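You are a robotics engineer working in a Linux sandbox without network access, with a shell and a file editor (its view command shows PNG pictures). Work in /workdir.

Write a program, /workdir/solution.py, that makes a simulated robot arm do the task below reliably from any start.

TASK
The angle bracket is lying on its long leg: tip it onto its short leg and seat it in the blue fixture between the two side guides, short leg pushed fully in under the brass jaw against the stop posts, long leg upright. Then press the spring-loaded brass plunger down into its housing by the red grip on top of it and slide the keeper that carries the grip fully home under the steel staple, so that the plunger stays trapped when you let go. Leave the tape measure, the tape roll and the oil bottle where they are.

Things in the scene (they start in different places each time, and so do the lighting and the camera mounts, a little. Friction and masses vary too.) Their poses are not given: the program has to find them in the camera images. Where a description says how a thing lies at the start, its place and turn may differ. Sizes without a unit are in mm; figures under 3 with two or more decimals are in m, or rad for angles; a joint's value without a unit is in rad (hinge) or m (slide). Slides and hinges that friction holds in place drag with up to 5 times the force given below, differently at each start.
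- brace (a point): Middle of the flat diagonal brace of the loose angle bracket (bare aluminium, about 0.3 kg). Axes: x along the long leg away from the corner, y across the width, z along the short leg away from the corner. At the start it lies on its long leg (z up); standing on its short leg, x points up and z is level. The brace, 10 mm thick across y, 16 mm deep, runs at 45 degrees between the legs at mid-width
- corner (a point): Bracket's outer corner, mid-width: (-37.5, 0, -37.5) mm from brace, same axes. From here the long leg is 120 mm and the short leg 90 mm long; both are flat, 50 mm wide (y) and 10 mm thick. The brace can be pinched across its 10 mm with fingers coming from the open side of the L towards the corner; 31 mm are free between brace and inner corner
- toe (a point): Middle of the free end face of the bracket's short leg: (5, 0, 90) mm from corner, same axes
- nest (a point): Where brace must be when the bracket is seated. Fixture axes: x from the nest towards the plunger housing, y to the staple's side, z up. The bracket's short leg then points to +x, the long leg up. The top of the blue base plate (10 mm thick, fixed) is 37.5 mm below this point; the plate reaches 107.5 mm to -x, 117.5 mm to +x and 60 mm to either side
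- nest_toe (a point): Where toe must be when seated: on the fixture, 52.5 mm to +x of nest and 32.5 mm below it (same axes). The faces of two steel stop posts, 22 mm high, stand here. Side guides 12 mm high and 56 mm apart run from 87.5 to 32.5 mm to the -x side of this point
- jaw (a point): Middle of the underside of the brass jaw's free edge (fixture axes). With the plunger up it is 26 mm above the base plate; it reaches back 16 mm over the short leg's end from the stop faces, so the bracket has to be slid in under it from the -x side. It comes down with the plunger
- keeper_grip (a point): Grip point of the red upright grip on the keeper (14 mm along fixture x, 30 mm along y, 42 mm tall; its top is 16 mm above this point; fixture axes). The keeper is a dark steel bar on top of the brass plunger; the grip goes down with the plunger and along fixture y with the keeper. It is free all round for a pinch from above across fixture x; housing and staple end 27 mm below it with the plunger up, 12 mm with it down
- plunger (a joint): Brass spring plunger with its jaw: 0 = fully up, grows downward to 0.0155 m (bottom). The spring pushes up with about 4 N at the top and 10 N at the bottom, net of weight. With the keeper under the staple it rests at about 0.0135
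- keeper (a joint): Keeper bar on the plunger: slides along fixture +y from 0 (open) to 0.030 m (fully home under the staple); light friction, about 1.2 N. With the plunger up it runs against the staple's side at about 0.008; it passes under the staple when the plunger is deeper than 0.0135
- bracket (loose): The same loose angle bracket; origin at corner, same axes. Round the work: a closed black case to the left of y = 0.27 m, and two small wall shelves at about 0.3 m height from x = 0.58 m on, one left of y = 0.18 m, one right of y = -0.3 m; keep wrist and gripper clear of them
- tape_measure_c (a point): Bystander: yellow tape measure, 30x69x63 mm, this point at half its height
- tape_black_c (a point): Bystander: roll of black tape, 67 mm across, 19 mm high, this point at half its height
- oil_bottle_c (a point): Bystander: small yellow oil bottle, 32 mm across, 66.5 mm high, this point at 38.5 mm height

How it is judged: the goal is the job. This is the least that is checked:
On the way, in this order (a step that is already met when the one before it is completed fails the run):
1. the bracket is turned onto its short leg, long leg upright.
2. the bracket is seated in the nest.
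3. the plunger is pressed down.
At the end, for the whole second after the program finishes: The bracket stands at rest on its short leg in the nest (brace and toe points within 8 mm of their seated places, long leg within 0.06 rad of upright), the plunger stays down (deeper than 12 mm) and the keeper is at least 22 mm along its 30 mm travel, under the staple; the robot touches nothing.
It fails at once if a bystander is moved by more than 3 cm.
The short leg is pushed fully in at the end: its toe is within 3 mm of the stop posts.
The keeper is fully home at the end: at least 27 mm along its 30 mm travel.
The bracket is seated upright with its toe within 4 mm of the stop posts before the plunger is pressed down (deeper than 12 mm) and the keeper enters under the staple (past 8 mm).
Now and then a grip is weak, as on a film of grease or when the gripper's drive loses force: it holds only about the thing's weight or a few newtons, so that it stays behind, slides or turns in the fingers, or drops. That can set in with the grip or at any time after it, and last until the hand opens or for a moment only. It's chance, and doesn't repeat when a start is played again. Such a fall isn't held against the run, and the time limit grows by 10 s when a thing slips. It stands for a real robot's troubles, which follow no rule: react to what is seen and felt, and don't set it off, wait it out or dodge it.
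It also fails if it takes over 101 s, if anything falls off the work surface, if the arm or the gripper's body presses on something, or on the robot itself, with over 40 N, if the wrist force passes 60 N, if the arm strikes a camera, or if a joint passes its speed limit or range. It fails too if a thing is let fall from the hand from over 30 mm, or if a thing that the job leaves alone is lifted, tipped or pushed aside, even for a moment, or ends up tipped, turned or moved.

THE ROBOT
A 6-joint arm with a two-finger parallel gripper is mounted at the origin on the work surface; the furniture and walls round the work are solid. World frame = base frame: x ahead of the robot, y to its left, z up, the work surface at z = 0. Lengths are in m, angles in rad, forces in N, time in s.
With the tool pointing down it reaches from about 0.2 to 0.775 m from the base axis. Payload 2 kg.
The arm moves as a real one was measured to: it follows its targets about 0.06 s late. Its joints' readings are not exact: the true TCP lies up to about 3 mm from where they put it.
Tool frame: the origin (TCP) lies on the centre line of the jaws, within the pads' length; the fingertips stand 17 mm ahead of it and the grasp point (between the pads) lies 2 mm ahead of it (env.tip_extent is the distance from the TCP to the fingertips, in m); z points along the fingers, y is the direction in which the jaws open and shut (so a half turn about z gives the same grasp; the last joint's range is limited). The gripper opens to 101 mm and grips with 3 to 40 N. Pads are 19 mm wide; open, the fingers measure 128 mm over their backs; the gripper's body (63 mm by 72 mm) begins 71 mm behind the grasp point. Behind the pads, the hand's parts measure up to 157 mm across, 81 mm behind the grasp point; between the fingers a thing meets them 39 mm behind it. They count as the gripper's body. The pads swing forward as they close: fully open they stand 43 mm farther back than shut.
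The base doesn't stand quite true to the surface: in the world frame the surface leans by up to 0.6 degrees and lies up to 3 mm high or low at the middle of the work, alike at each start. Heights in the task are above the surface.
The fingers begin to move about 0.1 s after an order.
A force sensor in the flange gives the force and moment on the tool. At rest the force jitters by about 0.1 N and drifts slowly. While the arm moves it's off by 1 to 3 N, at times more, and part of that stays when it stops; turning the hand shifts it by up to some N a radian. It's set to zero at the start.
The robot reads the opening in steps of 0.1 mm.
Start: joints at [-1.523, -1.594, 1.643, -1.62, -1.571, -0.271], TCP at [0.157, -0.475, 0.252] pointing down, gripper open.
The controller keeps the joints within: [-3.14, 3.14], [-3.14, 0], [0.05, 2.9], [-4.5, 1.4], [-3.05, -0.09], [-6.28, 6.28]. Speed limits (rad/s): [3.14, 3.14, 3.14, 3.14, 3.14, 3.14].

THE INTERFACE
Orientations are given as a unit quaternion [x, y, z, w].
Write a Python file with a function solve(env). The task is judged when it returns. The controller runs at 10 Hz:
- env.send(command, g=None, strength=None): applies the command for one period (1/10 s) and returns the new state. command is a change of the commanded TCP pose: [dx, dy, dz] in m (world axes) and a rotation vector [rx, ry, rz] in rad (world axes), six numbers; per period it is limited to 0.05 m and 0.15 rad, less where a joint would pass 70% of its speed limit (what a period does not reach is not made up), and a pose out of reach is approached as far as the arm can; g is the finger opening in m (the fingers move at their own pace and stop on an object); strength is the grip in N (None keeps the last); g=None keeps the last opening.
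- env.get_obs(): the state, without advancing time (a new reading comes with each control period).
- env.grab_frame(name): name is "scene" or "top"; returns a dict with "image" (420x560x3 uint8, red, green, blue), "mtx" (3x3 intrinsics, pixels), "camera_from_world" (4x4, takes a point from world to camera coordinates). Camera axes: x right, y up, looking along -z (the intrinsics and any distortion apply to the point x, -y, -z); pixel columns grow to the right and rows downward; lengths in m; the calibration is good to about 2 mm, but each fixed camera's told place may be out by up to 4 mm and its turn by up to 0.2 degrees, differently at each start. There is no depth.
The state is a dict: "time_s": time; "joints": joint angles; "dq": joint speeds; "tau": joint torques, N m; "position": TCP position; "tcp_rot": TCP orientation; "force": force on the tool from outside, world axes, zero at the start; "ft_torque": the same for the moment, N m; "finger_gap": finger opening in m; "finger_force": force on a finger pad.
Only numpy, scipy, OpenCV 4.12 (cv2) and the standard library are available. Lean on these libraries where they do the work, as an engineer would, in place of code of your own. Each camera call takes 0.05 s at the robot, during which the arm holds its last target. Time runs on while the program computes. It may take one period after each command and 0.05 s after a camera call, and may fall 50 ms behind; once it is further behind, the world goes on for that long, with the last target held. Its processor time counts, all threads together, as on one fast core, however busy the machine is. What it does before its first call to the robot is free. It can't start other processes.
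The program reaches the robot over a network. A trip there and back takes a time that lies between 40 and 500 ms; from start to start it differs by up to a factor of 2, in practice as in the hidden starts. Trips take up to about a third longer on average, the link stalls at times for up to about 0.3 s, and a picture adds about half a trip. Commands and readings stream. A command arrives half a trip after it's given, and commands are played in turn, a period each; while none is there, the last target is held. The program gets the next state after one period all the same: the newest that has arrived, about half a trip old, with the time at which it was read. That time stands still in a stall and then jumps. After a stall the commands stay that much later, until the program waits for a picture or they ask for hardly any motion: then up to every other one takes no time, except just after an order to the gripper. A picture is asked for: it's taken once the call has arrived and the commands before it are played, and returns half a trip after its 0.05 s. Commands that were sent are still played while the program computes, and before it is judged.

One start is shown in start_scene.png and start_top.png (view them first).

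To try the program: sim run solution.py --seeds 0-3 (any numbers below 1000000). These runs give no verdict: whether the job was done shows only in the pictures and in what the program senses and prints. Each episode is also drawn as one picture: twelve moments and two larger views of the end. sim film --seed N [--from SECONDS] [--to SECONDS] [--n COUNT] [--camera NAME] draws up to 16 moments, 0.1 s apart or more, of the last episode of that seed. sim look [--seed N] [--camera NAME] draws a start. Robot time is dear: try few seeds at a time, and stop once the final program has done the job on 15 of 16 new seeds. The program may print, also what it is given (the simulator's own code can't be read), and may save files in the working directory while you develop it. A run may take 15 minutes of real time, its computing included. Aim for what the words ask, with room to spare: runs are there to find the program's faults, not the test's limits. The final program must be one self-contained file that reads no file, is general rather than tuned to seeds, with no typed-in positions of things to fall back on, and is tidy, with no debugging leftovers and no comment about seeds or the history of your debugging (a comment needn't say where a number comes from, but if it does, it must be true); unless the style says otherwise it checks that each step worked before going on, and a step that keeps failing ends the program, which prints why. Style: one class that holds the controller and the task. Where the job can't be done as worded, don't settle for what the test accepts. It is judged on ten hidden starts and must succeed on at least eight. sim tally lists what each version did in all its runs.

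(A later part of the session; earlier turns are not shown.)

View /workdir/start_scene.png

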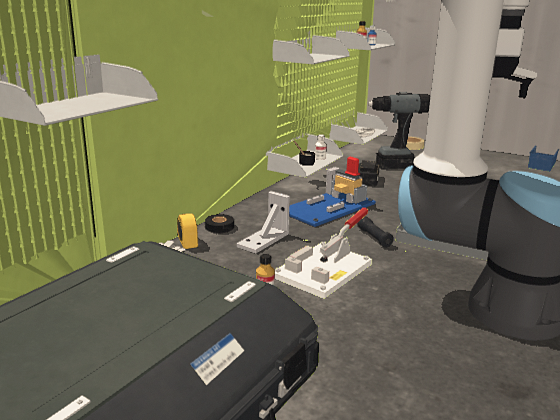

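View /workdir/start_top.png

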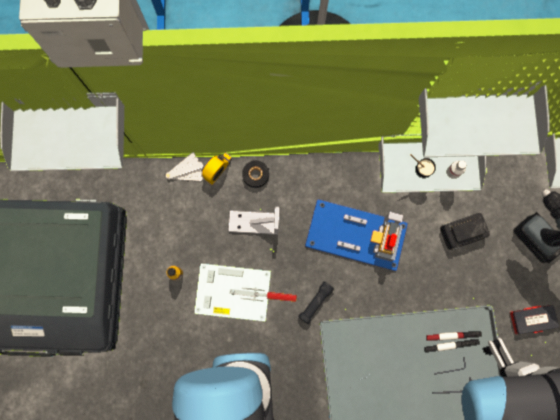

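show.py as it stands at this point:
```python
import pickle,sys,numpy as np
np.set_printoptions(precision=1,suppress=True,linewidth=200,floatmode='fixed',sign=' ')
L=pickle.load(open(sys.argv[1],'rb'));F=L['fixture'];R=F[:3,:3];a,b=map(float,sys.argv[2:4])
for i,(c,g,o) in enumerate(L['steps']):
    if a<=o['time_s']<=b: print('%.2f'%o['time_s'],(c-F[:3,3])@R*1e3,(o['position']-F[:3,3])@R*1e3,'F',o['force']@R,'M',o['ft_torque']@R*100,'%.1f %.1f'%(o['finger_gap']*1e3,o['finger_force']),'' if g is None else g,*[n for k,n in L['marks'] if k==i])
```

View /workdir/pics/film_15_10.png

```bash
cd /workdir; python3 show.py logs/1_* 13.5 16.5;echo; python3 show.py logs/1_* 21 37 | awk 'NR%2==0 || /[a-z]$/'
```

```bash
cd /workdir; python3 show.py logs/1_* 41 60
```

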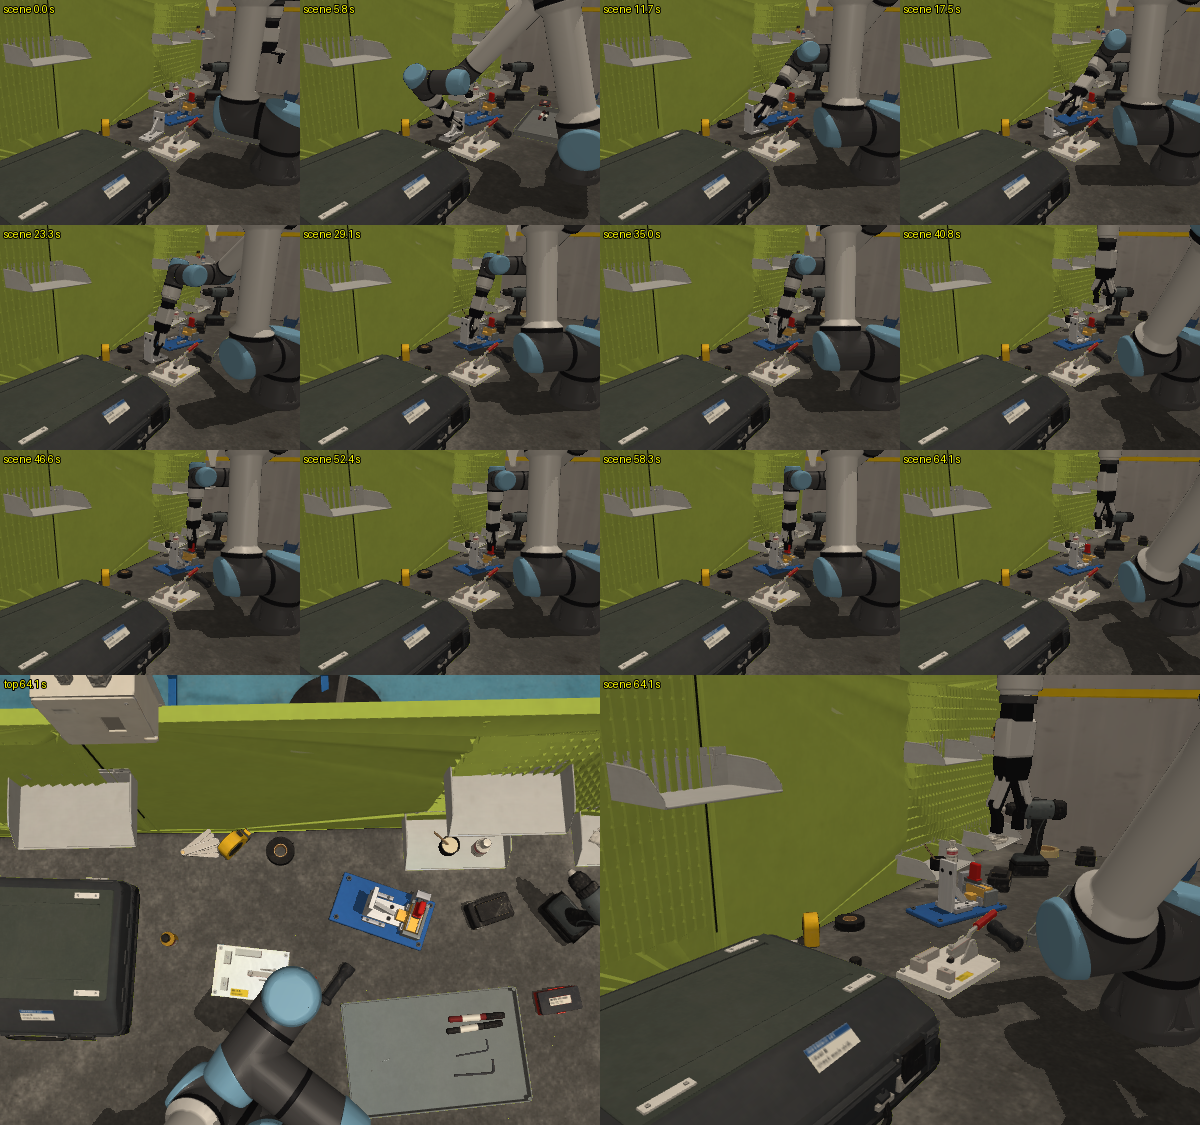

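```text
13.50 [-213.3  -90.8   51.1] [-213.2  -91.0   52.5] F [-1.5  0.1 -2.6] M [  -2.6 -218.7   -4.5] 9.5 13.0 
13.59 [-213.3  -90.8   50.5] [-213.2  -91.0   52.0] F [-1.3  0.2 -2.5] M [  -3.7 -218.1   -4.0] 9.5 13.0 
13.70 [-213.3  -90.8   50.1] [-213.2  -91.0   51.6] F [-1.4 -0.1 -2.6] M [  -2.1 -218.3   -3.4] 9.5 13.0 
13.77 [-213.3  -90.8   49.6] [-213.2  -91.0   51.3] F [-1.5  0.1 -2.7] M [  -2.7 -217.9   -4.3] 9.5 13.0 
13.90 [-213.3  -90.8   49.3] [-213.2  -91.0   50.5] F [-1.4  0.4 -2.4] M [  -3.1 -218.2   -2.9] 9.5 13.0 
13.97 [-213.3  -90.8   48.7] [-213.2  -91.0   50.1] F [-1.5  0.3 -2.5] M [  -3.4 -217.6   -2.8] 9.5 13.0 
14.09 [-213.3  -90.8   48.2] [-213.2  -91.0   49.6] F [-1.4  0.1 -2.4] M [  -3.2 -217.8   -3.5] 9.5 13.0 
14.20 [-213.3  -90.8   47.7] [-213.2  -91.0   49.2] F [-1.4  0.0 -2.5] M [  -3.0 -217.8   -4.1] 9.5 13.0 
14.30 [-213.3  -90.8   47.3] [-213.2  -91.0   48.7] F [-1.7 -0.2 -2.7] M [  -0.9 -218.8   -3.6] 9.5 13.0 
14.39 [-213.3  -90.8   46.8] [-213.2  -91.0   48.2] F [-1.6 -0.2 -2.6] M [  -1.9 -218.3   -3.5] 9.5 13.0 
14.46 [-213.3  -90.8   46.3] [-213.2  -91.0   47.9] F [-1.3 -0.0 -3.0] M [  -1.0 -218.2   -4.3] 9.5 13.0 
14.60 [-213.3  -90.8   45.9] [-213.2  -91.0   47.2] F [-1.3  0.1 -3.0] M [  -1.8 -217.7   -3.3] 9.5 13.0 
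14.68 [-213.3  -90.8   45.3] [-213.2  -91.0   46.9] F [-1.6 -0.2 -2.6] M [  -1.7 -219.0   -5.1] 9.5 13.0 
14.75 [-213.3  -90.8   44.9] [-213.2  -91.0   46.5] F [-1.6 -0.3 -2.6] M [  -1.5 -218.4   -3.2] 9.5 13.0 
14.90 [-213.3  -90.8   44.6] [-213.2  -91.0   45.9] F [-1.6  0.2 -2.9] M [  -2.6 -217.2   -3.3] 9.5 13.0 
14.99 [-213.3  -90.8   44.0] [-213.2  -91.0   45.4] F [-1.5 -0.1 -2.9] M [  -2.1 -218.6   -4.1] 9.5 13.0 
15.10 [-213.3  -90.8   43.5] [-213.2  -91.0   44.9] F [-1.6  0.3 -3.0] M [  -1.2 -218.4   -3.3] 9.5 13.0 
15.19 [-213.3  -90.8   42.9] [-213.3  -91.0   44.6] F [-1.3 -0.6  0.1] M [ -13.4 -149.4   10.5] 9.5 13.4 
15.28 [-213.3  -90.8   42.7] [-213.3  -90.8   44.5] F [-0.1 -2.7  8.9] M [-54.4  18.9  48.9] 9.5 14.3 
15.39 [-213.3  -90.8   44.5] [-213.5  -90.4   44.3] F [ 1.0 -4.5 20.5] M [-111.4  251.8  102.0] 9.5 15.6  unload
15.49 [-213.3  -90.8   44.5] [-213.6  -90.2   44.2] F [ 2.0 -6.7 29.8] M [-158.7  441.7  145.4] 9.5 16.7  settle
15.59 [-213.3  -90.8   44.5] [-213.6  -89.9   44.2] F [ 2.6 -8.0 35.3] M [-186.2  554.8  171.6] 9.5 17.0 
15.68 [-213.3  -90.8   44.5] [-213.6  -90.1   44.5] F [-2.9  1.4  6.7] M [ 33.5  31.7 -40.6] 9.5 13.5 
15.79 [-213.3  -90.8   44.5] [-213.2  -90.7   44.6] F [-1.1  1.0  0.8] M [  13.8 -140.3  -16.8] 9.5 13.0 
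15.89 [-213.3  -90.8   44.7] [-213.2  -90.7   44.6] F [-0.5  0.7  1.5] M [  12.4 -128.6  -13.3] 9.5 13.2 
15.99 [-213.3  -90.8   44.9] [-213.2  -90.7   44.5] F [-0.5  0.7  1.7] M [   9.3 -125.1  -11.7] 9.5 13.2 
16.10 [-213.3  -90.8   45.1] [-213.2  -90.8   44.6] F [-1.2  0.8 -0.4] M [  12.7 -162.8  -14.6] 9.5 12.9 
16.18 [-213.3  -90.8   45.1] [-213.2  -90.9   44.6] F [-1.1  0.3 -2.2] M [   3.9 -193.4   -7.2] 9.5 12.7 0.042 withdraw fingers
16.30 [-213.3  -90.8   45.1] [-213.2  -91.0   44.8] F [-1.4  0.4 -3.1] M [  -2.7 -217.0   -3.1] 9.5 12.6 
16.36 [-213.3  -90.8   45.1] [-213.2  -91.0   44.9] F [-1.2  0.2 -3.1] M [  -2.9 -217.3   -2.8] 9.5 12.6 
16.50 [-213.3  -90.8   45.1] [-213.3  -90.8   45.1] F [-1.4  0.5  0.8] M [  -2.3 -128.9   -3.5] 19.8 0.0 

21.11 [-197.7  -90.8   94.2] [-193.4  -91.0  107.2] F [-1.0  0.0  0.7] M [ -3.2 -57.1  -2.2] 42.0 0.0 
21.32 [-204.0  -90.8   74.6] [-196.3  -90.7   98.2] F [-0.9  0.3  1.2] M [ -1.8 -54.5  -2.9] 42.0 0.0 
21.51 [-210.4  -90.8   55.0] [-201.4  -90.7   82.5] F [-0.8  0.3  0.8] M [ -0.4 -54.3  -3.1] 42.0 0.0 
21.72 [-214.3  -90.8   42.9] [-208.2  -90.8   61.6] F [-1.4  0.8 -0.1] M [ -3.7 -55.2  -2.9] 42.0 0.0 
21.89 [-214.8  -90.8   41.3] [-212.8  -90.9   47.6] F [-0.5  0.1  0.4] M [ -5.1 -54.2  -1.5] 42.0 0.0  settle
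22.10 [-214.8  -90.8   41.3] [-214.8  -90.9   41.3] F [-0.9  0.0  0.5] M [ -3.3 -54.5  -2.2] 42.0 0.0 
22.32 [-214.8  -90.8   41.3] [-214.8  -90.8   41.3] F [-0.8  0.2  0.5] M [ -3.1 -55.0  -2.9] 42.0 0.0 0 fingers
22.48 [-214.8  -90.8   41.3] [-214.8  -90.8   41.3] F [-0.8  0.0  0.7] M [ -3.6 -55.4  -2.4] 42.0 0.0 
22.69 [-214.8  -90.8   41.3] [-214.8  -90.8   41.3] F [-0.8  0.2  0.3] M [ -2.5 -55.0  -2.7] 24.3 0.0 
22.92 [-214.8  -90.8   41.3] [-214.9  -90.5   41.5] F [-0.7 -0.6  4.1] M [-11.6 -18.7   1.3] 8.7 34.4 
23.09 [-214.8  -90.8   41.3] [-214.9  -90.5   41.6] F [-0.7 -0.3  4.3] M [-10.7 -18.3   0.5] 8.7 34.4 
23.22 [-214.8  -90.8   43.8] [-214.9  -90.5   41.6] F [-0.7 -0.5  4.1] M [ -9.6 -18.6   0.8] 8.7 34.4  move
23.32 [-214.8  -90.8   49.8] [-214.9  -90.5   41.5] F [-0.9 -0.5  4.4] M [-10.4 -17.9   0.7] 8.7 34.4 
23.52 [-214.8  -90.8   58.3] [-214.8  -91.2   45.2] F [-1.3 -0.1 -4.0] M [ -2.3 -99.8  -1.9] 8.7 34.5 
23.62 [-213.6  -89.9   58.3] [-214.8  -91.0   51.3] F [-0.9  0.4 -3.6] M [  1.1 -97.5  -2.8] 8.7 34.5  move
23.72 [-210.1  -87.2   58.3] [-214.8  -90.8   56.4] F [-1.4  0.3 -3.9] M [  2.9 -96.1  -4.6] 8.7 34.5 
23.90 [-196.7  -77.2   58.3] [-213.1  -89.7   58.1] F [-1.9 -0.2 -3.7] M [ -9.7 -88.7  -0.8] 8.7 34.5 
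24.07 [-176.7  -62.1   58.3] [-205.1  -83.7   58.1] F [-1.5 -0.5 -3.4] M [ -8.1 -86.2  -1.0] 8.7 34.5 
24.29 [-153.0  -44.3   58.3] [-186.9  -70.0   58.1] F [-1.4  0.5 -3.7] M [ -5.2 -91.9  -0.7] 8.7 34.5 
24.49 [-129.4  -26.5   58.3] [-164.6  -53.2   58.1] F [-0.9 -0.1 -3.0] M [ -2.4 -96.8  -3.1] 8.7 34.5 
24.68 [-109.3  -11.5   58.3] [-142.5  -36.6   58.1] F [-1.1  0.3 -3.1] M [  -0.0 -102.9   -4.1] 8.7 34.5 
24.91 [-95.9  -1.4  58.3] [-116.7  -17.2   58.0] F [-1.3 -0.2 -3.1] M [   3.7 -102.6   -4.0] 8.7 34.5 
25.06 [-91.2   2.1  58.3] [-103.8   -7.6   58.0] F [-1.1 -0.3 -4.1] M [   3.1 -100.4   -3.6] 8.7 34.5 
25.22 [-91.2   2.1  58.3] [-94.8  -0.8  58.1] F [-1.2 -0.1 -3.7] M [   4.5 -104.3   -5.2] 8.7 34.5  settle
25.32 [-91.2   2.1  58.3] [-92.0   1.3  58.0] F [-0.8  0.3 -3.6] M [   3.6 -104.5   -5.4] 8.7 34.5 
25.51 [-91.2   2.1  58.3] [-91.2   1.9  58.0] F [-1.3 -0.5 -3.6] M [ -0.1 -97.7  -4.0] 8.7 34.5 0
25.62 [-90.7   2.1  58.3] [-91.2   1.9  58.0] F [-1.5 -0.1 -3.6] M [  0.4 -98.7  -4.0] 8.7 34.5  feel
25.69 [-90.1   2.1  58.3] [-91.2   1.9  58.0] F [-1.5 -0.0 -3.6] M [  0.2 -98.6  -4.0] 8.8 30.5 
25.92 [-89.1   2.1  58.3] [-90.5   1.9  58.0] F [-1.4 -0.4 -3.4] M [  1.1 -98.8  -4.4] 8.8 30.5 
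26.10 [-88.0   2.1  58.3] [-89.5   1.9  58.0] F [-1.4  0.0 -3.7] M [  0.7 -98.7  -3.7] 8.8 30.5 
26.27 [-86.9   2.1  58.3] [-88.7   1.9  58.0] F [-1.3  0.1 -3.7] M [  0.3 -98.1  -3.6] 8.8 30.5 
26.51 [-86.1   2.1  58.3] [-87.5   1.9  58.0] F [-1.5  0.1 -3.5] M [  -0.3 -100.6   -3.9] 8.8 30.5 
26.66 [-85.3   2.1  58.3] [-86.8   1.9  58.0] F [-1.5  0.3 -3.7] M [  -0.2 -102.9   -3.5] 8.8 30.5 
26.92 [-84.2   2.1  58.3] [-85.4   1.9  58.0] F [-1.1  0.1 -3.6] M [  1.1 -98.9  -2.9] 8.8 30.5 
27.10 [-83.2   2.1  58.3] [-84.7   1.9  58.0] F [-1.2 -0.1 -3.8] M [  1.9 -98.3  -2.7] 8.8 30.5 
27.31 [-82.2   2.1  58.3] [-83.5   1.9  58.0] F [-1.7  0.2 -3.5] M [ -0.5 -99.9  -4.2] 8.8 30.5 
27.52 [-81.1   2.1  58.3] [-82.5   1.9  58.0] F [-1.7  0.1 -3.4] M [  0.1 -98.2  -4.2] 8.8 30.5 
27.67 [-80.2   2.1  58.3] [-81.7   1.9  58.0] F [-1.3 -0.1 -3.5] M [  0.1 -99.2  -3.9] 8.8 30.5 
27.91 [-80.2   2.1  58.3] [-80.5   1.9  58.0] F [-1.2  0.1 -3.7] M [ -1.2 -98.9  -4.1] 8.8 30.5 
27.93 [-79.7   2.1  58.3] [-80.4   1.9  58.0] F [-1.7  0.6 -3.6] M [ -1.5 -98.7  -3.4] 8.8 30.5  move
28.32 [-75.7   2.1  58.1] [-80.2   1.9  58.0] F [-1.5  0.3 -3.7] M [ -1.2 -95.8  -4.1] 8.8 30.5 
28.49 [-68.1   2.1  57.8] [-78.4   1.9  57.9] F [-1.9  0.1 -3.5] M [ -0.3 -92.8  -5.1] 8.8 30.5 
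28.72 [-57.8   2.1  57.4] [-71.8   1.9  57.7] F [-1.8 -0.1 -4.1] M [ -0.1 -97.0  -3.5] 8.8 30.5 
28.91 [-45.8   2.1  56.9] [-63.0   1.9  57.3] F [-1.5  0.4 -3.2] M [ -0.3 -97.3  -4.7] 8.8 30.5 
29.11 [-33.5   2.1  56.4] [-51.7   1.9  56.9] F [-1.2  0.4 -3.6] M [ -0.2 -96.8  -2.7] 8.8 30.5 
29.27 [-22.2   2.1  56.0] [-41.5   1.9  56.5] F [-1.4 -0.9 -3.6] M [  0.1 -98.1  -3.6] 8.8 30.5 
29.51 [-13.1   2.1  55.6] [-27.5   1.9  55.9] F [-1.9  0.3 -3.3] M [  -0.1 -101.0   -4.5] 8.8 30.5 
29.71 [-7.3  2.1 55.4] [-17.2   1.9  55.5] F [-1.0 -0.1 -3.9] M [   1.1 -103.3   -3.5] 8.8 30.5 
29.91 [-5.2  2.1 55.3] [-9.7  1.9 55.2] F [-1.2 -0.2 -3.9] M [  -0.2 -102.1   -3.9] 8.8 30.5 
30.00 [-5.2  2.1 55.3] [-7.4  1.9 55.1] F [-0.9  0.1 -3.4] M [  -1.5 -104.1   -2.9] 8.8 30.5 0 set_down
30.08 [-5.2  2.1 55.3] [-6.1  1.9 55.1] F [-1.3 -0.1 -3.7] M [   0.8 -102.3   -3.6] 8.8 30.5  settle
30.30 [-5.2  2.1 55.0] [-5.3  1.9 55.0] F [-1.4  0.1 -3.6] M [ -1.6 -97.8  -4.5] 9.6 11.0  feel
30.50 [-5.2  2.1 54.3] [-5.3  1.9 55.0] F [-1.3  0.2 -3.2] M [ -1.0 -96.2  -3.2] 9.6 11.0 
30.71 [-5.2  2.1 53.8] [-5.3  1.9 54.3] F [-1.3 -0.1 -3.5] M [  0.3 -98.7  -2.2] 9.6 11.0 
30.91 [-5.2  2.1 53.1] [-5.3  1.9 53.8] F [-1.3 -0.0 -3.1] M [ -0.9 -97.5  -3.0] 9.6 11.0 
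31.10 [-5.2  2.1 52.5] [-5.3  1.9 53.2] F [-1.6  0.0 -3.2] M [ -0.8 -98.7  -4.3] 9.6 11.0 
31.29 [-5.2  2.1 51.9] [-5.3  1.9 52.6] F [-1.4  0.1 -3.3] M [ -1.0 -98.0  -3.0] 9.6 11.0 
31.51 [-5.2  2.1 51.5] [-5.3  1.9 52.0] F [-1.1  0.1 -3.7] M [  0.6 -98.5  -3.4] 9.6 11.0 
31.67 [-5.2  2.1 50.8] [-5.3  1.9 51.5] F [-1.6 -0.1 -3.1] M [  0.2 -97.6  -2.9] 9.6 11.0 
31.89 [-5.2  2.1 50.3] [-5.3  1.9 50.9] F [-1.4 -0.3 -1.4] M [-11.3 -81.2   0.1] 9.6 11.3 
32.11 [-5.2  2.1 50.8] [-5.2  2.2 50.8] F [-1.6 -2.0  6.1] M [-56.0  -1.3  16.6] 9.6 12.3  unload
32.20 [-5.2  2.1 50.8] [-5.2  2.3 50.7] F [-1.5 -2.8  9.9] M [-85.0  41.0  25.1] 9.6 12.8  settle
32.27 [-5.2  2.1 51.0] [-5.2  2.4 50.7] F [-1.5 -3.3 12.2] M [-100.5   66.1   29.7] 9.6 13.2 
32.51 [-5.2  2.1 51.7] [-5.2  2.2 50.9] F [-1.0  0.5 -1.2] M [ 23.1 -77.8  -7.4] 9.6 11.4 
32.62 [-5.2  2.1 51.7] [-5.2  2.0 50.9] F [-0.8 -0.0 -2.4] M [  9.5 -88.7  -4.4] 9.6 11.1  settle
32.68 [-4.9  2.1 51.7] [-5.3  2.0 51.0] F [-1.0 -0.0 -3.2] M [  2.1 -94.2  -2.9] 9.6 11.0  feel
32.91 [-4.2  2.1 51.7] [-5.3  1.9 51.5] F [-0.9  0.1 -3.1] M [ -1.4 -96.9  -2.8] 9.6 11.0 
33.12 [-3.7  2.1 51.7] [-4.4  1.9 51.5] F [-1.1 -0.0 -3.3] M [ -0.3 -96.8  -3.7] 9.6 11.0 
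33.32 [-3.0  2.1 51.7] [-3.9  1.9 51.5] F [-1.2 -0.3 -3.3] M [  0.8 -97.7  -2.9] 9.6 11.0 
33.49 [-2.5  2.1 51.7] [-3.4  1.9 51.5] F [-1.1 -0.1 -3.5] M [  0.1 -97.9  -1.9] 9.6 11.0 
33.70 [-1.9  2.1 51.7] [-2.7  1.9 51.4] F [-1.2  0.4 -3.6] M [ -0.8 -98.4  -3.0] 9.6 11.0 
33.91 [-1.3  2.1 51.7] [-2.2  1.9 51.5] F [-1.4  0.4 -3.5] M [ -1.0 -96.9  -4.0] 9.6 11.0 
34.11 [-0.7  2.1 51.7] [-1.5  1.9 51.5] F [-1.1  0.3 -3.1] M [ -1.0 -97.8  -3.4] 9.6 11.0 
34.30 [-0.0  2.1 51.7] [-1.0  1.9 51.5] F [-1.0  0.0 -3.1] M [ -0.3 -98.0  -3.2] 9.6 11.0 
34.50 [  0.5   2.1  51.7] [-0.3  1.9 51.5] F [-0.9  0.3 -3.1] M [ -1.9 -97.4  -3.3] 9.6 11.0 
34.71 [  1.2   2.1  51.7] [  0.2   1.9  51.5] F [-1.2 -0.1 -3.4] M [ -0.1 -97.1  -2.8] 9.6 11.0 
34.91 [  1.8   2.1  51.7] [  0.9   1.9  51.5] F [-1.3  0.2 -3.4] M [ -0.6 -97.8  -4.3] 9.6 11.0 
35.08 [  2.4   2.1  51.7] [  1.4   1.9  51.4] F [-1.4 -0.0 -3.2] M [  0.1 -98.0  -3.0] 9.6 11.0 
35.32 [  2.9   2.1  51.7] [  2.1   1.9  51.5] F [-1.1 -0.0 -3.6] M [ -0.1 -98.0  -2.8] 9.6 11.0 
35.46 [  3.5   2.1  51.7] [  2.5   1.9  51.5] F [-1.2  0.0 -3.3] M [ -0.0 -97.6  -2.9] 9.6 11.0 
35.69 [  4.0   2.1  51.7] [  3.1   1.9  51.5] F [-2.8  0.3 -3.1] M [  2.7 -45.7  -7.9] 9.6 11.0 
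35.91 [  4.4   2.1  51.7] [  3.3   1.9  51.5] F [-4.9  0.5 -2.7] M [  6.5  21.4 -13.5] 9.6 10.9 
36.12 [  4.6   2.1  51.7] [  3.5   1.9  51.5] F [-6.7  0.6 -2.4] M [ 12.4  81.6 -17.8] 9.6 10.9 
36.27 [  3.6   2.1  51.7] [  3.6   1.9  51.5] F [-7.2  0.8 -2.2] M [ 16.5  99.8 -20.3] 9.6 10.9  unload
36.42 [  3.6   2.1  51.7] [  3.7   2.0  51.5] F [-7.5  0.8 -2.1] M [  8.6 112.3 -18.2] 9.6 10.9  settle
36.52 [  3.4   2.1  51.7] [  3.5   1.9  51.4] F [-5.5  0.3 -3.5] M [  5.5  40.0 -14.0] 9.6 10.8 
36.62 [  3.4   2.1  51.7] [  3.2   1.8  51.4] F [-3.1 -0.4 -3.3] M [ -4.4 -41.0  -6.0] 9.6 10.9 0.042 withdraw fingers
36.72 [  3.4   2.1  51.7] [  3.2   1.9  51.4] F [-2.6 -0.2 -3.6] M [ -3.0 -44.4  -6.8] 9.6 10.9 
36.91 [  3.4   2.1  51.7] [  3.3   2.1  51.6] F [-0.9 -0.3  0.6] M [ -1.9 -55.7  -2.7] 16.7 0.0
```

```text
41.06 [ -42.7 -147.9  223.9] [ -82.6 -194.9  245.5] F [-0.7 -1.1  0.5] M [-2.5  1.8 -1.3] 42.0 0.0 
41.18 [ -26.9 -129.1  215.3] [ -65.0 -174.1  236.0] F [-0.3 -0.1  0.0] M [-0.4  1.5 -0.2] 42.0 0.0 
41.28 [ -11.0 -110.3  206.7] [ -49.9 -156.2  227.9] F [-0.2 -0.2  1.0] M [-1.1  1.8  0.0] 42.0 0.0 
41.36 [  4.5 -92.0 198.4] [ -38.1 -142.3  221.5] F [ 1.2 -0.7 -0.4] M [-1.0  1.3 -0.5] 42.0 0.0 
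41.48 [ 19.2 -74.6 190.5] [ -18.3 -118.9  210.8] F [ 0.7 -0.1 -0.2] M [-0.7  1.8  1.1] 42.0 0.0 
41.58 [ 32.7 -58.6 183.1] [  -3.9 -101.9  203.0] F [ 1.4 -0.1 -0.6] M [ 2.1  1.9  0.3] 42.0 0.0 
41.68 [ 44.8 -44.2 176.6] [ 12.4 -82.5 194.2] F [ 1.7  0.6 -0.3] M [-1.3  1.4  1.9] 42.0 0.0 
41.77 [ 55.2 -32.0 171.0] [ 25.4 -67.2 187.2] F [ 1.2  0.6 -0.2] M [-0.5  0.5  1.6] 42.0 0.0 
41.88 [ 63.5 -22.2 166.6] [ 38.3 -52.0 180.1] F [ 1.3 -0.0 -0.2] M [ 0.8  2.0  2.7] 42.0 0.0 
41.98 [ 69.6 -15.0 163.3] [ 50.5 -37.6 173.5] F [ 1.1  0.7  0.1] M [ 0.4  2.3  2.9] 42.0 0.0 
42.08 [ 73.3 -10.6 161.3] [ 59.0 -27.5 168.9] F [ 0.1  0.1  0.9] M [-1.0  0.6  2.8] 42.0 0.0 
42.12 [ 74.5  -9.1 160.6] [ 63.0 -22.7 166.7] F [ 1.0  0.5  0.3] M [ 5.8 -6.4  3.5] 42.0 0.0 
42.28 [ 74.5  -9.1 159.1] [ 71.0 -13.3 162.3] F [ 0.7  0.4 -0.1] M [-1.8  3.4  4.1] 42.0 0.0  move
42.38 [ 74.5  -9.1 154.7] [ 73.8 -10.0 160.9] F [ 1.4  0.3 -0.2] M [ 1.6  1.0  4.5] 42.0 0.0 
42.46 [ 74.5  -9.1 148.1] [ 74.5  -9.1 160.3] F [ 1.2  0.7  0.2] M [ 1.5 -0.8  3.7] 42.0 0.0 
42.58 [ 74.5  -9.1 139.9] [ 74.6  -9.0 157.5] F [ 1.2  0.6  0.4] M [-2.3  2.1  3.8] 42.0 0.0 
42.68 [ 74.5  -9.1 131.3] [ 74.6  -9.0 152.4] F [ 1.6  0.5  0.3] M [-2.0  1.9  4.1] 42.0 0.0 
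42.77 [ 74.5  -9.1 123.1] [ 74.6  -9.0 145.8] F [ 1.3  1.0  0.6] M [-2.7  2.1  5.9] 42.0 0.0 
42.88 [ 74.5  -9.1 116.4] [ 74.5  -9.0 137.4] F [ 1.2  1.0  0.4] M [-4.0  1.8  4.9] 42.0 0.0 
42.98 [ 74.5  -9.1 112.1] [ 74.5  -9.1 128.2] F [ 0.8  0.4  0.4] M [-3.1  2.5  4.3] 42.0 0.0 
43.07 [ 74.5  -9.1 110.6] [ 74.5  -9.1 121.7] F [ 1.4  0.1  0.2] M [-2.9  1.6  4.2] 42.0 0.0 
43.16 [ 74.5  -9.1 110.6] [ 74.5  -9.2 115.9] F [ 1.0  0.6 -0.3] M [-2.4  3.1  4.0] 42.0 0.0  settle
43.28 [ 74.5  -9.1 110.6] [ 74.5  -9.2 111.4] F [ 1.3  0.2  0.2] M [-2.9  2.0  3.9] 42.0 0.0 
43.38 [ 74.5  -9.1 110.6] [ 74.5  -9.2 110.5] F [ 1.3  0.7 -0.1] M [-3.5  1.8  5.1] 42.0 0.0 
43.48 [ 74.5  -9.1 110.6] [ 74.5  -9.1 110.6] F [ 1.1  0.8  0.3] M [-1.2  2.0  4.5] 42.0 0.0 0 fingers
43.58 [ 74.5  -9.1 110.6] [ 74.5  -9.1 110.6] F [ 1.4  0.7  0.4] M [-2.5  3.0  4.2] 42.0 0.0 
43.66 [ 74.5  -9.1 110.6] [ 74.5  -9.1 110.6] F [ 1.3  0.7  0.3] M [-2.3  3.0  5.9] 42.0 0.0 
43.78 [ 74.5  -9.1 110.6] [ 74.5  -9.1 110.6] F [ 1.3  0.9  0.1] M [-2.2  1.5  6.1] 32.8 0.0 
43.88 [ 74.5  -9.1 110.6] [ 74.5  -9.1 110.6] F [ 1.4  0.8  0.2] M [-2.4  2.0  4.8] 21.1 0.0 
43.98 [ 74.5  -9.1 110.6] [ 75.7  -9.0 111.0] F [ 9.6 -0.6  2.1] M [ -36.5 -263.1    0.2] 15.7 4.2 
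44.08 [ 74.5  -9.1 110.6] [ 75.7  -9.1 111.0] F [ 9.4 -0.3  2.5] M [ -32.3 -258.4    0.7] 15.6 4.2 
44.16 [ 74.5  -9.1 110.6] [ 75.8  -9.1 111.0] F [ 9.2 -0.3  2.8] M [ -32.5 -259.1    1.1] 15.6 4.2 
44.27 [ 74.5  -9.1 110.6] [ 75.8  -9.0 111.0] F [ 9.3 -0.3  2.4] M [ -32.9 -259.0    1.7] 15.6 4.2 
44.38 [ 74.5  -9.1 110.6] [ 75.8  -9.0 111.0] F [ 9.3 -0.2  2.6] M [ -32.6 -259.6    1.0] 15.6 4.2 
44.48 [ 74.5  -9.1 110.6] [ 75.8  -9.1 111.0] F [ 9.4 -0.2  2.5] M [ -32.2 -259.2    0.2] 15.6 4.2 
44.58 [ 74.5  -9.1 110.6] [ 75.8  -9.1 111.0] F [ 9.3 -0.4  2.5] M [ -32.9 -258.7    1.6] 15.6 4.2 
44.68 [ 74.5  -9.1 110.6] [ 75.8  -9.0 111.0] F [ 9.2 -0.2  2.5] M [ -32.1 -259.1    0.7] 15.6 4.2 
44.77 [ 74.5  -9.1 110.6] [ 75.8  -9.0 111.0] F [ 9.2 -0.2  2.6] M [ -31.8 -258.7    0.5] 15.6 4.2 
44.88 [ 74.9  -9.1 110.6] [ 75.8  -9.0 111.0] F [ 9.3 -0.2  2.5] M [ -31.8 -259.5    1.5] 15.6 4.2 
44.98 [ 75.3  -9.1 110.6] [ 75.8  -9.1 111.0] F [ 9.2 -0.3  2.6] M [ -32.0 -259.0    0.9] 15.6 4.2 
45.07 [ 75.7  -9.1 110.6] [ 75.8  -9.1 111.0] F [ 9.1 -0.3  3.0] M [ -35.2 -254.9    0.8] 15.5 4.1 
45.18 [ 76.1  -9.1 110.6] [ 76.3  -9.0 111.1] F [ 8.9 -0.8  3.4] M [ -46.6 -251.3   -0.2] 14.6 4.0 
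45.27 [ 76.5  -9.1 110.6] [ 76.7  -9.0 111.1] F [ 8.6 -0.6  3.7] M [ -48.3 -230.1    0.1] 14.0 4.3 
45.36 [ 76.8  -9.1 110.6] [ 76.8  -9.0 111.1] F [ 6.6 -0.8  3.8] M [ -47.3 -180.7    0.3] 14.0 4.2 
45.45 [ 77.1  -9.1 110.6] [ 76.9  -9.0 111.0] F [ 5.5 -0.6  3.9] M [ -48.1 -132.3   -0.3] 14.0 4.1 
45.58 [ 77.3  -9.1 110.6] [ 77.1  -9.0 110.9] F [ 3.3 -0.7  3.8] M [-48.5 -60.6   0.0] 14.0 4.1 
45.68 [ 77.4  -9.1 110.6] [ 77.2  -9.0 110.9] F [ 1.9 -0.9  3.7] M [-48.5 -14.3  -0.3] 14.0 4.1 
45.77 [ 77.4  -9.1 110.6] [ 77.3  -9.1 110.8] F [ 0.8 -0.6  3.7] M [-47.8  14.4  -0.9] 14.0 4.1 
45.87 [ 77.4  -9.1 110.6] [ 77.3  -9.1 110.8] F [ 0.2 -0.9  3.8] M [-47.4  39.6   0.9] 14.0 4.2 
45.93 [ 77.4  -9.1 110.6] [ 77.4  -9.1 110.8] F [ 0.1 -0.7  3.7] M [-48.1  48.2   0.8] 14.0 4.2 
46.08 [ 77.3  -9.1 110.6] [ 77.4  -9.1 110.8] F [ 0.0 -0.8  3.8] M [-48.5  50.3   0.3] 14.0 4.2 
46.17 [ 77.2  -9.1 110.6] [ 77.3  -9.0 110.8] F [ 0.0 -0.7  3.7] M [-46.7  46.8   1.1] 14.0 4.2 
46.25 [ 77.2  -9.1 110.6] [ 77.3  -9.0 110.8] F [ 0.0 -1.0  3.7] M [-46.8  43.3   0.4] 14.0 4.2 
46.38 [ 77.1  -9.1 110.6] [ 77.3  -9.0 110.8] F [ 0.2 -0.7  4.0] M [-44.7  36.9   0.9] 14.0 4.2 
46.47 [ 77.1  -9.1 110.6] [ 77.3  -9.0 110.8] F [ 0.4 -0.5  3.6] M [-45.0  29.1   0.1] 14.0 4.2 
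46.56 [ 77.0  -9.1 110.6] [ 77.2  -9.0 110.8] F [ 0.6 -0.8  3.7] M [-43.9  20.4   1.5] 14.0 4.1 
46.66 [ 77.0  -9.1 110.6] [ 77.2  -9.0 110.8] F [ 1.3 -0.7  3.8] M [-44.2  11.6   0.6] 14.0 4.1 
46.77 [ 77.0  -9.1 110.6] [ 77.2  -9.0 110.9] F [ 1.3 -0.6  4.0] M [-44.1   2.2  -0.4] 14.0 4.1 
46.88 [ 77.0  -9.1 110.6] [ 77.2  -9.0 110.9] F [ 1.5 -0.6  3.7] M [-44.0  -3.2   0.0] 14.0 4.1 0 fingers
46.96 [ 77.0  -9.1 110.6] [ 77.2  -9.0 110.9] F [ 1.6 -0.6  3.5] M [-43.9  -7.0  -0.3] 14.0 4.1 
47.08 [ 77.0  -9.1 110.6] [ 77.1  -9.0 110.9] F [ 1.7 -0.7  3.7] M [-44.3  -2.8  -1.3] 13.1 27.8 
47.18 [ 77.0  -9.1 110.6] [ 77.1  -9.0 110.9] F [ 1.4 -0.6  3.8] M [-44.0  -2.1  -1.5] 13.1 27.8 
47.27 [ 77.0  -9.1 110.6] [ 77.1  -9.0 110.9] F [ 1.5 -0.9  3.7] M [-44.7  -2.2  -2.1] 13.1 27.8 
47.37 [ 77.0  -9.1 110.6] [ 77.1  -9.0 110.9] F [ 1.5 -0.8  3.7] M [-44.2  -1.5  -1.8] 13.1 27.8 
47.48 [ 77.0  -9.1 110.6] [ 77.2  -9.0 110.9] F [ 1.4 -0.9  3.5] M [-43.9  -2.8  -1.5] 13.1 27.8 
47.58 [ 77.0  -9.1 110.6] [ 77.1  -9.0 110.9] F [ 1.4 -0.8  3.6] M [-44.0  -2.8  -2.4] 13.1 27.8 
47.68 [ 77.0  -9.1 110.6] [ 77.1  -9.0 110.9] F [ 1.5 -0.8  3.9] M [-44.1  -2.1  -2.0] 13.1 27.8 
47.73 [ 77.0  -9.1 110.6] [ 77.1  -9.0 110.9] F [ 1.6 -0.7  3.9] M [-44.1  -2.5  -0.8] 13.1 27.8 
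47.88 [ 77.0  -9.1 110.6] [ 77.1  -9.0 110.9] F [ 1.7 -0.7  3.7] M [-43.2  -1.9  -2.7] 13.1 27.8 
47.97 [ 77.0  -9.1 110.1] [ 77.1  -9.0 110.9] F [ 1.5 -0.5  3.8] M [-44.2  -3.1  -1.2] 13.1 27.8  move
48.03 [ 77.0  -9.1 108.8] [ 77.1  -9.0 110.9] F [ 1.6 -0.8  3.8] M [-44.2  -2.9  -2.1] 13.1 27.8 
48.13 [ 77.0  -9.1 106.9] [ 77.1  -9.0 110.9] F [ 1.6 -0.7  3.6] M [-46.7  -1.2  -0.5] 13.1 27.8 
48.27 [ 77.0  -9.1 104.6] [ 77.1  -9.0 110.4] F [ 1.5 -0.8  4.2] M [-43.3  -4.1  -2.6] 13.1 27.8 
48.38 [ 77.0  -9.1 102.3] [ 77.1  -9.0 109.7] F [ 1.3 -1.3  4.8] M [-56.0   2.0  -2.2] 13.1 27.9 
48.48 [ 77.0  -9.1 100.4] [ 77.1  -9.0 107.8] F [ 1.2 -1.6  5.8] M [-64.8   9.9  -2.6] 13.1 28.0 
48.56 [77.0 -9.1 99.1] [ 77.1  -9.0 106.2] F [ 1.1 -1.9  6.5] M [-74.5  14.6  -0.6] 13.1 28.1 
48.67 [77.0 -9.1 98.6] [ 77.1  -9.0 103.8] F [ 1.5 -1.9  7.2] M [-87.6  22.0   1.2] 13.1 28.2 
48.73 [77.0 -9.1 98.6] [ 77.1  -9.0 102.5] F [ 1.1 -1.8  7.6] M [-90.8  23.5  -0.7] 13.1 28.3  settle
48.87 [77.0 -9.1 98.6] [ 77.1  -9.0 100.1] F [ 0.7 -2.5  8.4] M [-101.4   30.3   -1.1] 13.1 28.4 
48.98 [77.0 -9.1 98.6] [77.1 -9.0 99.2] F [ 0.7 -2.6  8.6] M [-107.4   31.0   -0.3] 13.1 28.5 
49.08 [77.0 -9.1 98.6] [77.1 -9.0 99.1] F [ 0.7 -2.5  9.1] M [-108.9   32.9   -0.6] 13.1 28.5 
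49.18 [77.0 -9.1 98.3] [77.1 -9.0 99.1] F [ 0.6 -2.8  8.6] M [-108.3   33.3   -1.9] 13.1 28.5  feel
49.28 [77.0 -9.1 98.0] [77.1 -9.0 99.1] F [ 0.7 -2.7  8.9] M [-109.4   33.4   -0.8] 13.1 28.5 
49.38 [77.0 -9.1 97.7] [77.1 -9.0 98.9] F [ 0.6 -2.7  9.0] M [-111.5   35.0   -1.8] 13.1 28.5 
49.48 [77.0 -9.1 97.5] [77.1 -9.0 98.7] F [ 0.7 -2.8  9.0] M [-112.0   34.3   -1.1] 13.1 28.5 
49.56 [77.0 -9.1 97.2] [77.1 -9.0 98.5] F [ 0.9 -2.7  9.3] M [-114.4   36.4   -0.9] 13.1 28.5 
49.67 [77.0 -9.1 97.0] [77.1 -9.0 98.2] F [ 0.5 -2.6  9.1] M [-115.0   36.9   -0.8] 13.1 28.5 
49.78 [77.0 -9.1 96.7] [77.1 -9.0 97.9] F [ 0.4 -2.9  9.2] M [-117.3   36.3   -0.6] 13.1 28.5 
49.88 [77.0 -9.1 96.4] [77.1 -9.0 97.7] F [ 0.3 -2.7  9.3] M [-116.9   37.2   -1.3] 13.1 28.5 
49.98 [77.0 -9.1 96.1] [77.1 -9.0 97.4] F [ 0.2 -2.9  9.4] M [-119.1   39.4   -0.9] 13.1 28.6 
50.08 [77.0 -9.1 95.9] [77.1 -9.0 97.2] F [ 0.2 -2.9  9.3] M [-120.3   39.6   -1.9] 13.1 28.6 
50.17 [77.0 -9.1 95.7] [77.1 -9.0 96.9] F [ 0.5 -2.8  9.4] M [-120.5   40.5   -0.8] 13.1 28.6 
50.28 [77.0 -9.1 95.4] [77.1 -9.0 96.6] F [ 0.5 -2.9  9.6] M [-122.4   42.7   -1.9] 13.1 28.6 
50.33 [77.0 -9.1 95.1] [77.1 -9.0 96.5] F [ 0.2 -3.0  9.5] M [-124.5   42.7   -0.8] 13.1 28.6 
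50.48 [77.0 -9.1 95.0] [77.1 -9.0 96.2] F [ 0.4 -3.1 10.0] M [-124.5   43.3   -1.3] 13.1 28.6 
50.58 [77.0 -9.1 94.7] [77.1 -9.0 95.9] F [ 0.3 -3.2 10.1] M [-127.6   42.7   -1.9] 13.1 28.6 
50.68 [77.0 -9.1 94.4] [77.2 -9.0 95.8] F [-0.4 -4.2 12.6] M [-160.1   57.7   -1.6] 13.1 29.0 
50.78 [77.0 -9.1 94.3] [77.2 -8.9 95.7] F [-0.8 -4.5 14.8] M [-167.5   75.1   -0.5] 13.1 29.3 
50.86 [77.0 -9.1 94.2] [77.2 -8.8 95.7] F [-0.9 -4.7 17.0] M [-167.9   89.6   -0.6] 13.1 29.6 
50.98 [77.0 -9.1 95.7] [77.2 -8.6 95.6] F [-1.5 -4.5 19.4] M [-166.6  108.7   -0.2] 13.1 29.9  unload
51.08 [77.0 -9.1 95.7] [77.2 -8.6 95.6] F [-1.6 -4.3 19.9] M [-166.9  114.6   -0.1] 13.1 30.0  settle
51.12 [77.0 -9.1 95.9] [77.2 -8.6 95.6] F [-1.0 -3.8 18.1] M [-143.6  103.1   -0.7] 13.1 29.8 
51.12 [77.0 -9.1 96.1] [77.2 -8.6 95.6] F [-1.0 -3.8 18.1] M [-143.6  103.1   -0.7] 13.1 29.8 
51.37 [77.0 -9.1 96.3] [77.2 -8.6 96.5] F [ 0.8 -0.2  9.7] M [-18.4  43.2  -2.3] 13.1 28.6 
51.48 [77.0 -8.5 96.3] [77.1 -8.6 96.5] F [ 1.0  0.3  9.2] M [-9.5 38.2 -1.6] 13.1 28.6  feel
51.58 [77.0 -7.9 96.3] [77.1 -8.6 96.8] F [ 0.6  0.1  9.3] M [-22.0  44.7  -0.9] 13.1 28.6 
51.65 [77.0 -7.4 96.3] [77.2 -8.6 97.0] F [ 0.8  0.2  9.5] M [-15.8  40.4  -1.3] 13.1 28.6 
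51.77 [77.0 -7.1 96.3] [77.2 -8.4 96.9] F [ 0.9 -2.9  9.4] M [-120.7   38.9   -0.5] 13.1 28.6 
51.86 [77.0 -6.9 96.3] [77.1 -8.2 96.8] F [ 0.7 -4.6  9.8] M [-170.8   38.4   -1.9] 13.1 28.6 
51.96 [77.0 -6.7 96.3] [77.1 -7.7 96.8] F [ 0.6 -4.7  9.7] M [-169.6   37.5   -1.6] 13.1 28.6 
52.07 [77.0 -6.1 96.3] [77.1 -7.2 96.8] F [ 0.5 -4.6  9.6] M [-168.6   37.3   -1.4] 13.1 28.6 
52.17 [77.0 -5.7 96.3] [77.1 -7.0 96.8] F [ 0.4 -4.4  9.7] M [-170.1   37.4    0.2] 13.1 28.6 
52.27 [77.0 -5.5 96.3] [77.2 -6.8 96.8] F [ 0.6 -4.1  9.7] M [-170.3   37.3   -1.0] 13.1 28.6 
52.35 [77.0 -5.3 96.3] [77.2 -6.5 96.8] F [ 0.7 -4.4  9.7] M [-170.1   37.5    0.1] 13.1 28.6 
52.44 [77.0 -5.0 96.3] [77.2 -6.0 96.8] F [ 0.9 -4.5  9.6] M [-169.9   38.1   -0.4] 13.1 28.6 
52.58 [77.0 -4.5 96.3] [77.2 -5.6 96.8] F [ 0.8 -4.7  9.7] M [-168.3   38.1   -0.6] 13.1 28.6 
52.68 [77.0 -4.1 96.3] [77.2 -5.4 96.8] F [ 0.8 -4.4  9.7] M [-170.0   36.7    0.0] 13.1 28.6 
52.77 [77.0 -3.9 96.3] [77.2 -5.1 96.8] F [ 0.6 -4.9  9.5] M [-170.2   36.4   -1.8] 13.1 28.6 
52.88 [77.0 -3.6 96.3] [77.1 -4.6 96.8] F [ 0.8 -4.7  9.6] M [-169.1   36.6   -1.4] 13.1 28.6 
52.98 [77.0 -3.1 96.3] [77.2 -4.2 96.8] F [ 0.6 -4.6  9.4] M [-168.4   37.4   -1.7] 13.1 28.6 
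53.07 [77.0 -2.7 96.3] [77.2 -4.0 96.8] F [ 0.3 -4.6  9.5] M [-168.4   36.0   -1.2] 13.1 28.6 
53.17 [77.0 -2.5 96.3] [77.1 -3.7 96.8] F [ 0.4 -4.5  9.5] M [-169.5   36.2   -1.9] 13.1 28.6 
53.28 [77.0 -2.2 96.3] [77.2 -3.3 96.8] F [ 0.2 -4.7  9.5] M [-169.2   36.3   -3.4] 13.1 28.6 
53.37 [77.0 -1.7 96.3] [77.2 -2.9 96.8] F [ 0.7 -4.5  9.6] M [-169.4   36.8   -1.5] 13.1 28.6 
53.48 [77.0 -1.4 96.3] [77.2 -2.6 96.8] F [ 0.4 -4.9  9.3] M [-168.9   35.3   -2.8] 13.1 28.6 
53.58 [77.0 -1.1 96.3] [77.2 -2.3 96.8] F [ 0.2 -5.3  9.7] M [-168.7   34.9   -2.8] 13.1 28.6 
53.67 [77.0 -0.8 96.3] [77.2 -2.0 96.8] F [ 0.7 -5.1  9.2] M [-168.5   35.8   -4.0] 13.1 28.6 
53.76 [77.0 -0.4 96.3] [77.2 -1.6 96.8] F [ 0.4 -5.0  9.2] M [-168.8   37.1   -1.9] 13.1 28.6 
53.88 [77.0 -0.1 96.3] [77.2 -1.2 96.8] F [ 0.6 -4.8  9.2] M [-167.0   36.5   -1.9] 13.1 28.6 
53.98 [ 77.0   0.3  96.3] [77.2 -0.9 96.8] F [ 0.5 -5.1  9.4] M [-168.2   37.0   -2.0] 13.1 28.6 
54.08 [ 77.0   0.6  96.3] [77.2 -0.6 96.8] F [ 0.6 -4.9  9.1] M [-167.8   36.4   -2.3] 13.1 28.6 
54.16 [ 77.0   0.9  96.3] [77.2 -0.3 96.8] F [ 0.4 -5.0  9.3] M [-168.3   36.6   -2.8] 13.1 28.6 
54.27 [ 77.0   0.9  96.3] [ 77.2   0.1  96.8] F [ 0.1 -4.8  9.2] M [-168.5   36.5   -3.2] 13.1 28.6 
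54.38 [ 77.0   0.9  96.3] [ 77.2   0.5  96.8] F [ 0.3 -5.0  9.4] M [-167.8   34.4   -3.3] 13.1 28.6 
54.46 [ 77.0   0.9  96.3] [ 77.2   0.7  96.8] F [ 0.8 -5.0  9.4] M [-168.1   35.8   -2.2] 13.1 28.6 
54.57 [ 77.0   0.9  96.3] [ 77.2   0.8  96.8] F [ 0.7 -5.1  9.2] M [-166.8   36.3   -2.0] 13.1 28.6 
54.67 [ 77.0   0.9  96.3] [ 77.2   0.8  96.8] F [ 0.9 -4.8  9.3] M [-166.6   36.7   -3.2] 13.1 28.6 
54.78 [ 77.0   0.9  96.3] [ 77.2   0.8  96.8] F [ 0.7 -5.1  9.3] M [-166.6   36.2   -2.6] 13.1 28.6 
54.88 [ 77.0   0.9  96.3] [ 77.2   0.9  96.8] F [ 0.9 -5.0  9.2] M [-166.7   36.2   -3.9] 13.1 28.6 
54.98 [ 77.0   0.9  96.3] [ 77.2   0.8  96.8] F [ 0.8 -5.0  9.2] M [-167.0   36.0   -2.2] 13.1 28.6 
55.08 [ 77.0   0.9  96.3] [ 77.2   0.8  96.8] F [ 0.9 -4.9  9.4] M [-165.9   35.9   -2.7] 13.1 28.6 
55.18 [ 77.0   0.9  96.3] [ 77.2   0.8  96.8] F [ 0.7 -5.0  9.0] M [-166.9   35.9   -3.6] 13.1 28.6 
55.27 [ 77.0   2.1  96.3] [ 77.2   0.8  96.8] F [ 0.9 -5.1  9.4] M [-166.5   36.4   -2.7] 13.1 28.6  feel
55.37 [ 77.0   3.2  96.3] [ 77.2   0.8  96.8] F [ 0.7 -5.0  9.6] M [-166.4   35.8   -3.7] 13.1 28.6 
55.48 [ 77.0   4.3  96.3] [ 77.2   1.5  96.8] F [ 0.6 -4.9  9.3] M [-171.5   36.9   -1.7] 13.1 28.6 
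55.58 [ 77.0   5.5  96.3] [ 77.2   2.2  96.8] F [ 0.9 -5.0  9.3] M [-173.5   35.1   -0.8] 13.1 28.6 
55.67 [ 77.0   6.3  96.3] [ 77.2   3.4  96.8] F [ 0.8 -5.3  9.2] M [-170.3   34.2   -4.0] 13.1 28.6 
55.78 [ 77.0   7.4  96.3] [ 77.2   4.6  96.8] F [ 0.8 -5.1  9.7] M [-170.5   35.3   -2.2] 13.1 28.6 
55.88 [ 77.0   8.6  96.3] [ 77.2   5.7  96.8] F [ 0.6 -4.8  9.7] M [-171.2   33.5   -2.4] 13.1 28.6 
55.98 [ 77.0   9.7  96.3] [ 77.2   6.5  96.8] F [ 0.8 -4.7  9.9] M [-172.5   32.5   -2.0] 13.1 28.6 
56.08 [ 77.0  10.5  96.3] [ 77.2   7.7  96.8] F [ 0.5 -4.7  9.7] M [-172.4   32.4   -1.1] 13.1 28.6 
56.17 [ 77.0  11.7  96.3] [ 77.2   8.7  96.8] F [ 0.7 -4.6  9.5] M [-171.6   32.3   -1.4] 13.1 28.6 
56.27 [ 77.0  12.8  96.3] [ 77.2   9.8  96.8] F [ 0.7 -4.7  8.9] M [-169.8   33.9   -1.4] 13.1 28.6 
56.38 [ 77.0  13.9  96.3] [ 77.2  10.7  96.8] F [ 0.3 -4.5  9.0] M [-171.5   31.2   -3.0] 13.1 28.6 
56.46 [ 77.0  14.8  96.3] [ 77.2  11.7  96.8] F [ 0.4 -4.9  9.2] M [-172.0   32.5   -2.5] 13.1 28.6 
56.58 [ 77.0  15.7  96.3] [ 77.2  12.9  96.8] F [ 0.5 -5.1  9.1] M [-170.8   31.9   -2.8] 13.1 28.6 
56.67 [ 77.0  16.9  96.3] [ 77.2  14.0  96.8] F [ 0.9 -5.1  9.6] M [-171.1   31.8   -2.8] 13.1 28.6 
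56.75 [ 77.0  16.9  96.3] [ 77.2  14.7  96.8] F [ 0.9 -5.1  9.2] M [-172.1   31.1   -2.1] 13.1 28.6 
56.86 [ 77.0  16.9  96.3] [ 77.2  15.7  96.8] F [ 0.8 -5.0  9.5] M [-172.4   29.6   -2.2] 13.1 28.6 
56.97 [ 77.0  16.9  96.3] [ 77.2  16.8  96.8] F [ 1.0 -4.8  9.2] M [-166.2   32.8   -2.9] 13.1 28.6 
57.06 [ 77.0  17.3  96.3] [ 77.2  16.9  96.8] F [ 0.7 -5.1  9.3] M [-168.8   30.5   -1.1] 13.1 28.6  feel
57.17 [ 77.0  17.6  96.3] [ 77.2  16.8  96.8] F [ 1.0 -5.1  9.3] M [-167.7   30.7   -2.4] 13.1 28.6 
57.27 [ 77.0  17.9  96.3] [ 77.2  16.9  96.8] F [ 1.0 -5.0  9.6] M [-170.2   30.1   -1.9] 13.1 28.6 
57.36 [ 77.0  18.3  96.3] [ 77.2  17.2  96.8] F [ 1.0 -4.9  9.1] M [-169.6   29.9   -2.7] 13.1 28.6 
57.48 [ 77.0  18.6  96.3] [ 77.2  17.6  96.8] F [ 0.9 -4.8  9.6] M [-169.0   30.3   -2.2] 13.1 28.6 
57.58 [ 77.0  18.9  96.3] [ 77.2  17.9  96.8] F [ 0.9 -5.7  9.8] M [-203.4   30.9   -2.5] 13.1 28.6 
57.68 [ 77.0  19.2  96.3] [ 77.2  18.0  96.7] F [ 1.0 -7.6  9.9] M [-259.9   29.5   -1.6] 13.1 28.6 
57.77 [ 77.0  19.4  96.3] [ 77.2  18.1  96.6] F [ 1.0 -8.9  9.6] M [-310.9   28.5   -2.5] 13.1 28.6 
57.88 [ 77.0  19.5  96.3] [ 77.2  18.2  96.5] F [  0.8 -10.7   9.4] M [-370.6   28.7   -2.5] 13.1 28.6 
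57.98 [ 77.0  19.6  96.3] [ 77.2  18.3  96.4] F [  1.3 -12.3   9.7] M [-418.5   28.3   -2.0] 13.1 28.6 
58.08 [ 77.0  19.7  96.3] [ 77.2  18.4  96.3] F [  0.8 -12.9   9.7] M [-436.8   28.3   -0.7] 13.1 28.6 
58.17 [ 77.0  18.4  96.3] [ 77.2  18.4  96.3] F [  1.0 -13.3   9.6] M [-455.3   28.4   -2.3] 13.1 28.6  unload
58.28 [ 77.0  18.4  96.3] [ 77.2  18.5  96.3] F [  1.0 -13.9   9.7] M [-478.2   27.8   -1.2] 13.1 28.6  settle
58.38 [ 77.0  18.2  96.3] [ 77.2  18.3  96.3] F [  1.0 -11.3   9.4] M [-389.7   19.7   -1.7] 13.1 28.6 
58.48 [ 77.0  18.0  96.3] [ 77.2  18.0  96.6] F [ 1.5 -6.9  9.6] M [-247.0   20.8   -1.2] 13.1 28.7 
58.57 [ 77.0  17.8  96.3] [ 77.2  18.0  96.7] F [ 1.2 -6.6  9.5] M [-238.8   19.1   -1.8] 13.1 28.7 
58.67 [ 77.0  17.6  96.3] [ 77.2  17.9  96.7] F [ 1.1 -5.4  9.3] M [-201.9   18.4   -1.0] 13.1 28.7 
58.76 [ 77.0  17.4  96.3] [ 77.2  17.9  96.8] F [ 1.3 -4.7  9.5] M [-168.0   18.8   -1.1] 13.1 28.6 
58.85 [ 77.0  17.2  96.3] [ 77.2  17.8  96.9] F [ 1.2 -3.6  9.1] M [-136.4   19.0   -1.4] 13.1 28.6 
58.98 [ 77.0  17.2  96.3] [ 77.2  17.7  97.0] F [ 1.3 -2.1  9.3] M [-90.0  18.8  -1.1] 13.1 28.6 0.042 withdraw fingers
59.06 [ 77.0  17.2  96.3] [ 77.2  17.7  97.0] F [ 1.2 -1.3  9.3] M [-64.2  18.3  -1.0] 13.1 28.6 
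59.17 [ 77.0  17.2  96.3] [ 77.2  17.6  97.1] F [ 1.4 -0.4  9.2] M [-36.8  21.0  -1.4] 13.1 28.6 
59.27 [ 77.0  17.2  96.3] [ 77.1  17.3  96.7] F [ 1.1  0.6 -0.5] M [-3.3  4.3  4.4] 19.2 0.0 
59.33 [ 77.0  17.2  96.3] [ 77.0  17.2  96.4] F [ 1.3  0.4  0.0] M [-1.5  3.0  3.6] 26.6 0.0 
59.48 [ 77.0  17.2  96.3] [ 77.0  17.2  96.3] F [ 1.2  0.5 -0.1] M [-0.0  3.4  3.8] 41.9 0.0 
59.56 [  77.0   17.2  100.2] [ 77.0  17.2  96.3] F [ 1.2  0.6  0.1] M [-1.0  2.5  3.4] 42.0 0.0  move
59.67 [  77.0   17.2  111.3] [ 77.0  17.2  96.3] F [ 1.1  0.5 -0.1] M [-1.0  2.5  4.3] 42.0 0.0 
59.77 [  77.0   17.2  127.4] [ 76.9  17.0  96.8] F [ 1.3  0.7 -1.1] M [-1.9  5.5  5.4] 42.0 0.0 
59.87 [  77.0   17.2  145.2] [  76.9   16.9  101.6] F [ 1.5  0.5 -1.8] M [-2.9  4.2  3.5] 42.0 0.0 
59.96 [  77.0   17.2  161.2] [  76.9   17.0  112.0] F [ 1.5  0.6 -1.8] M [-1.2  3.6  4.3] 42.0 0.0
```

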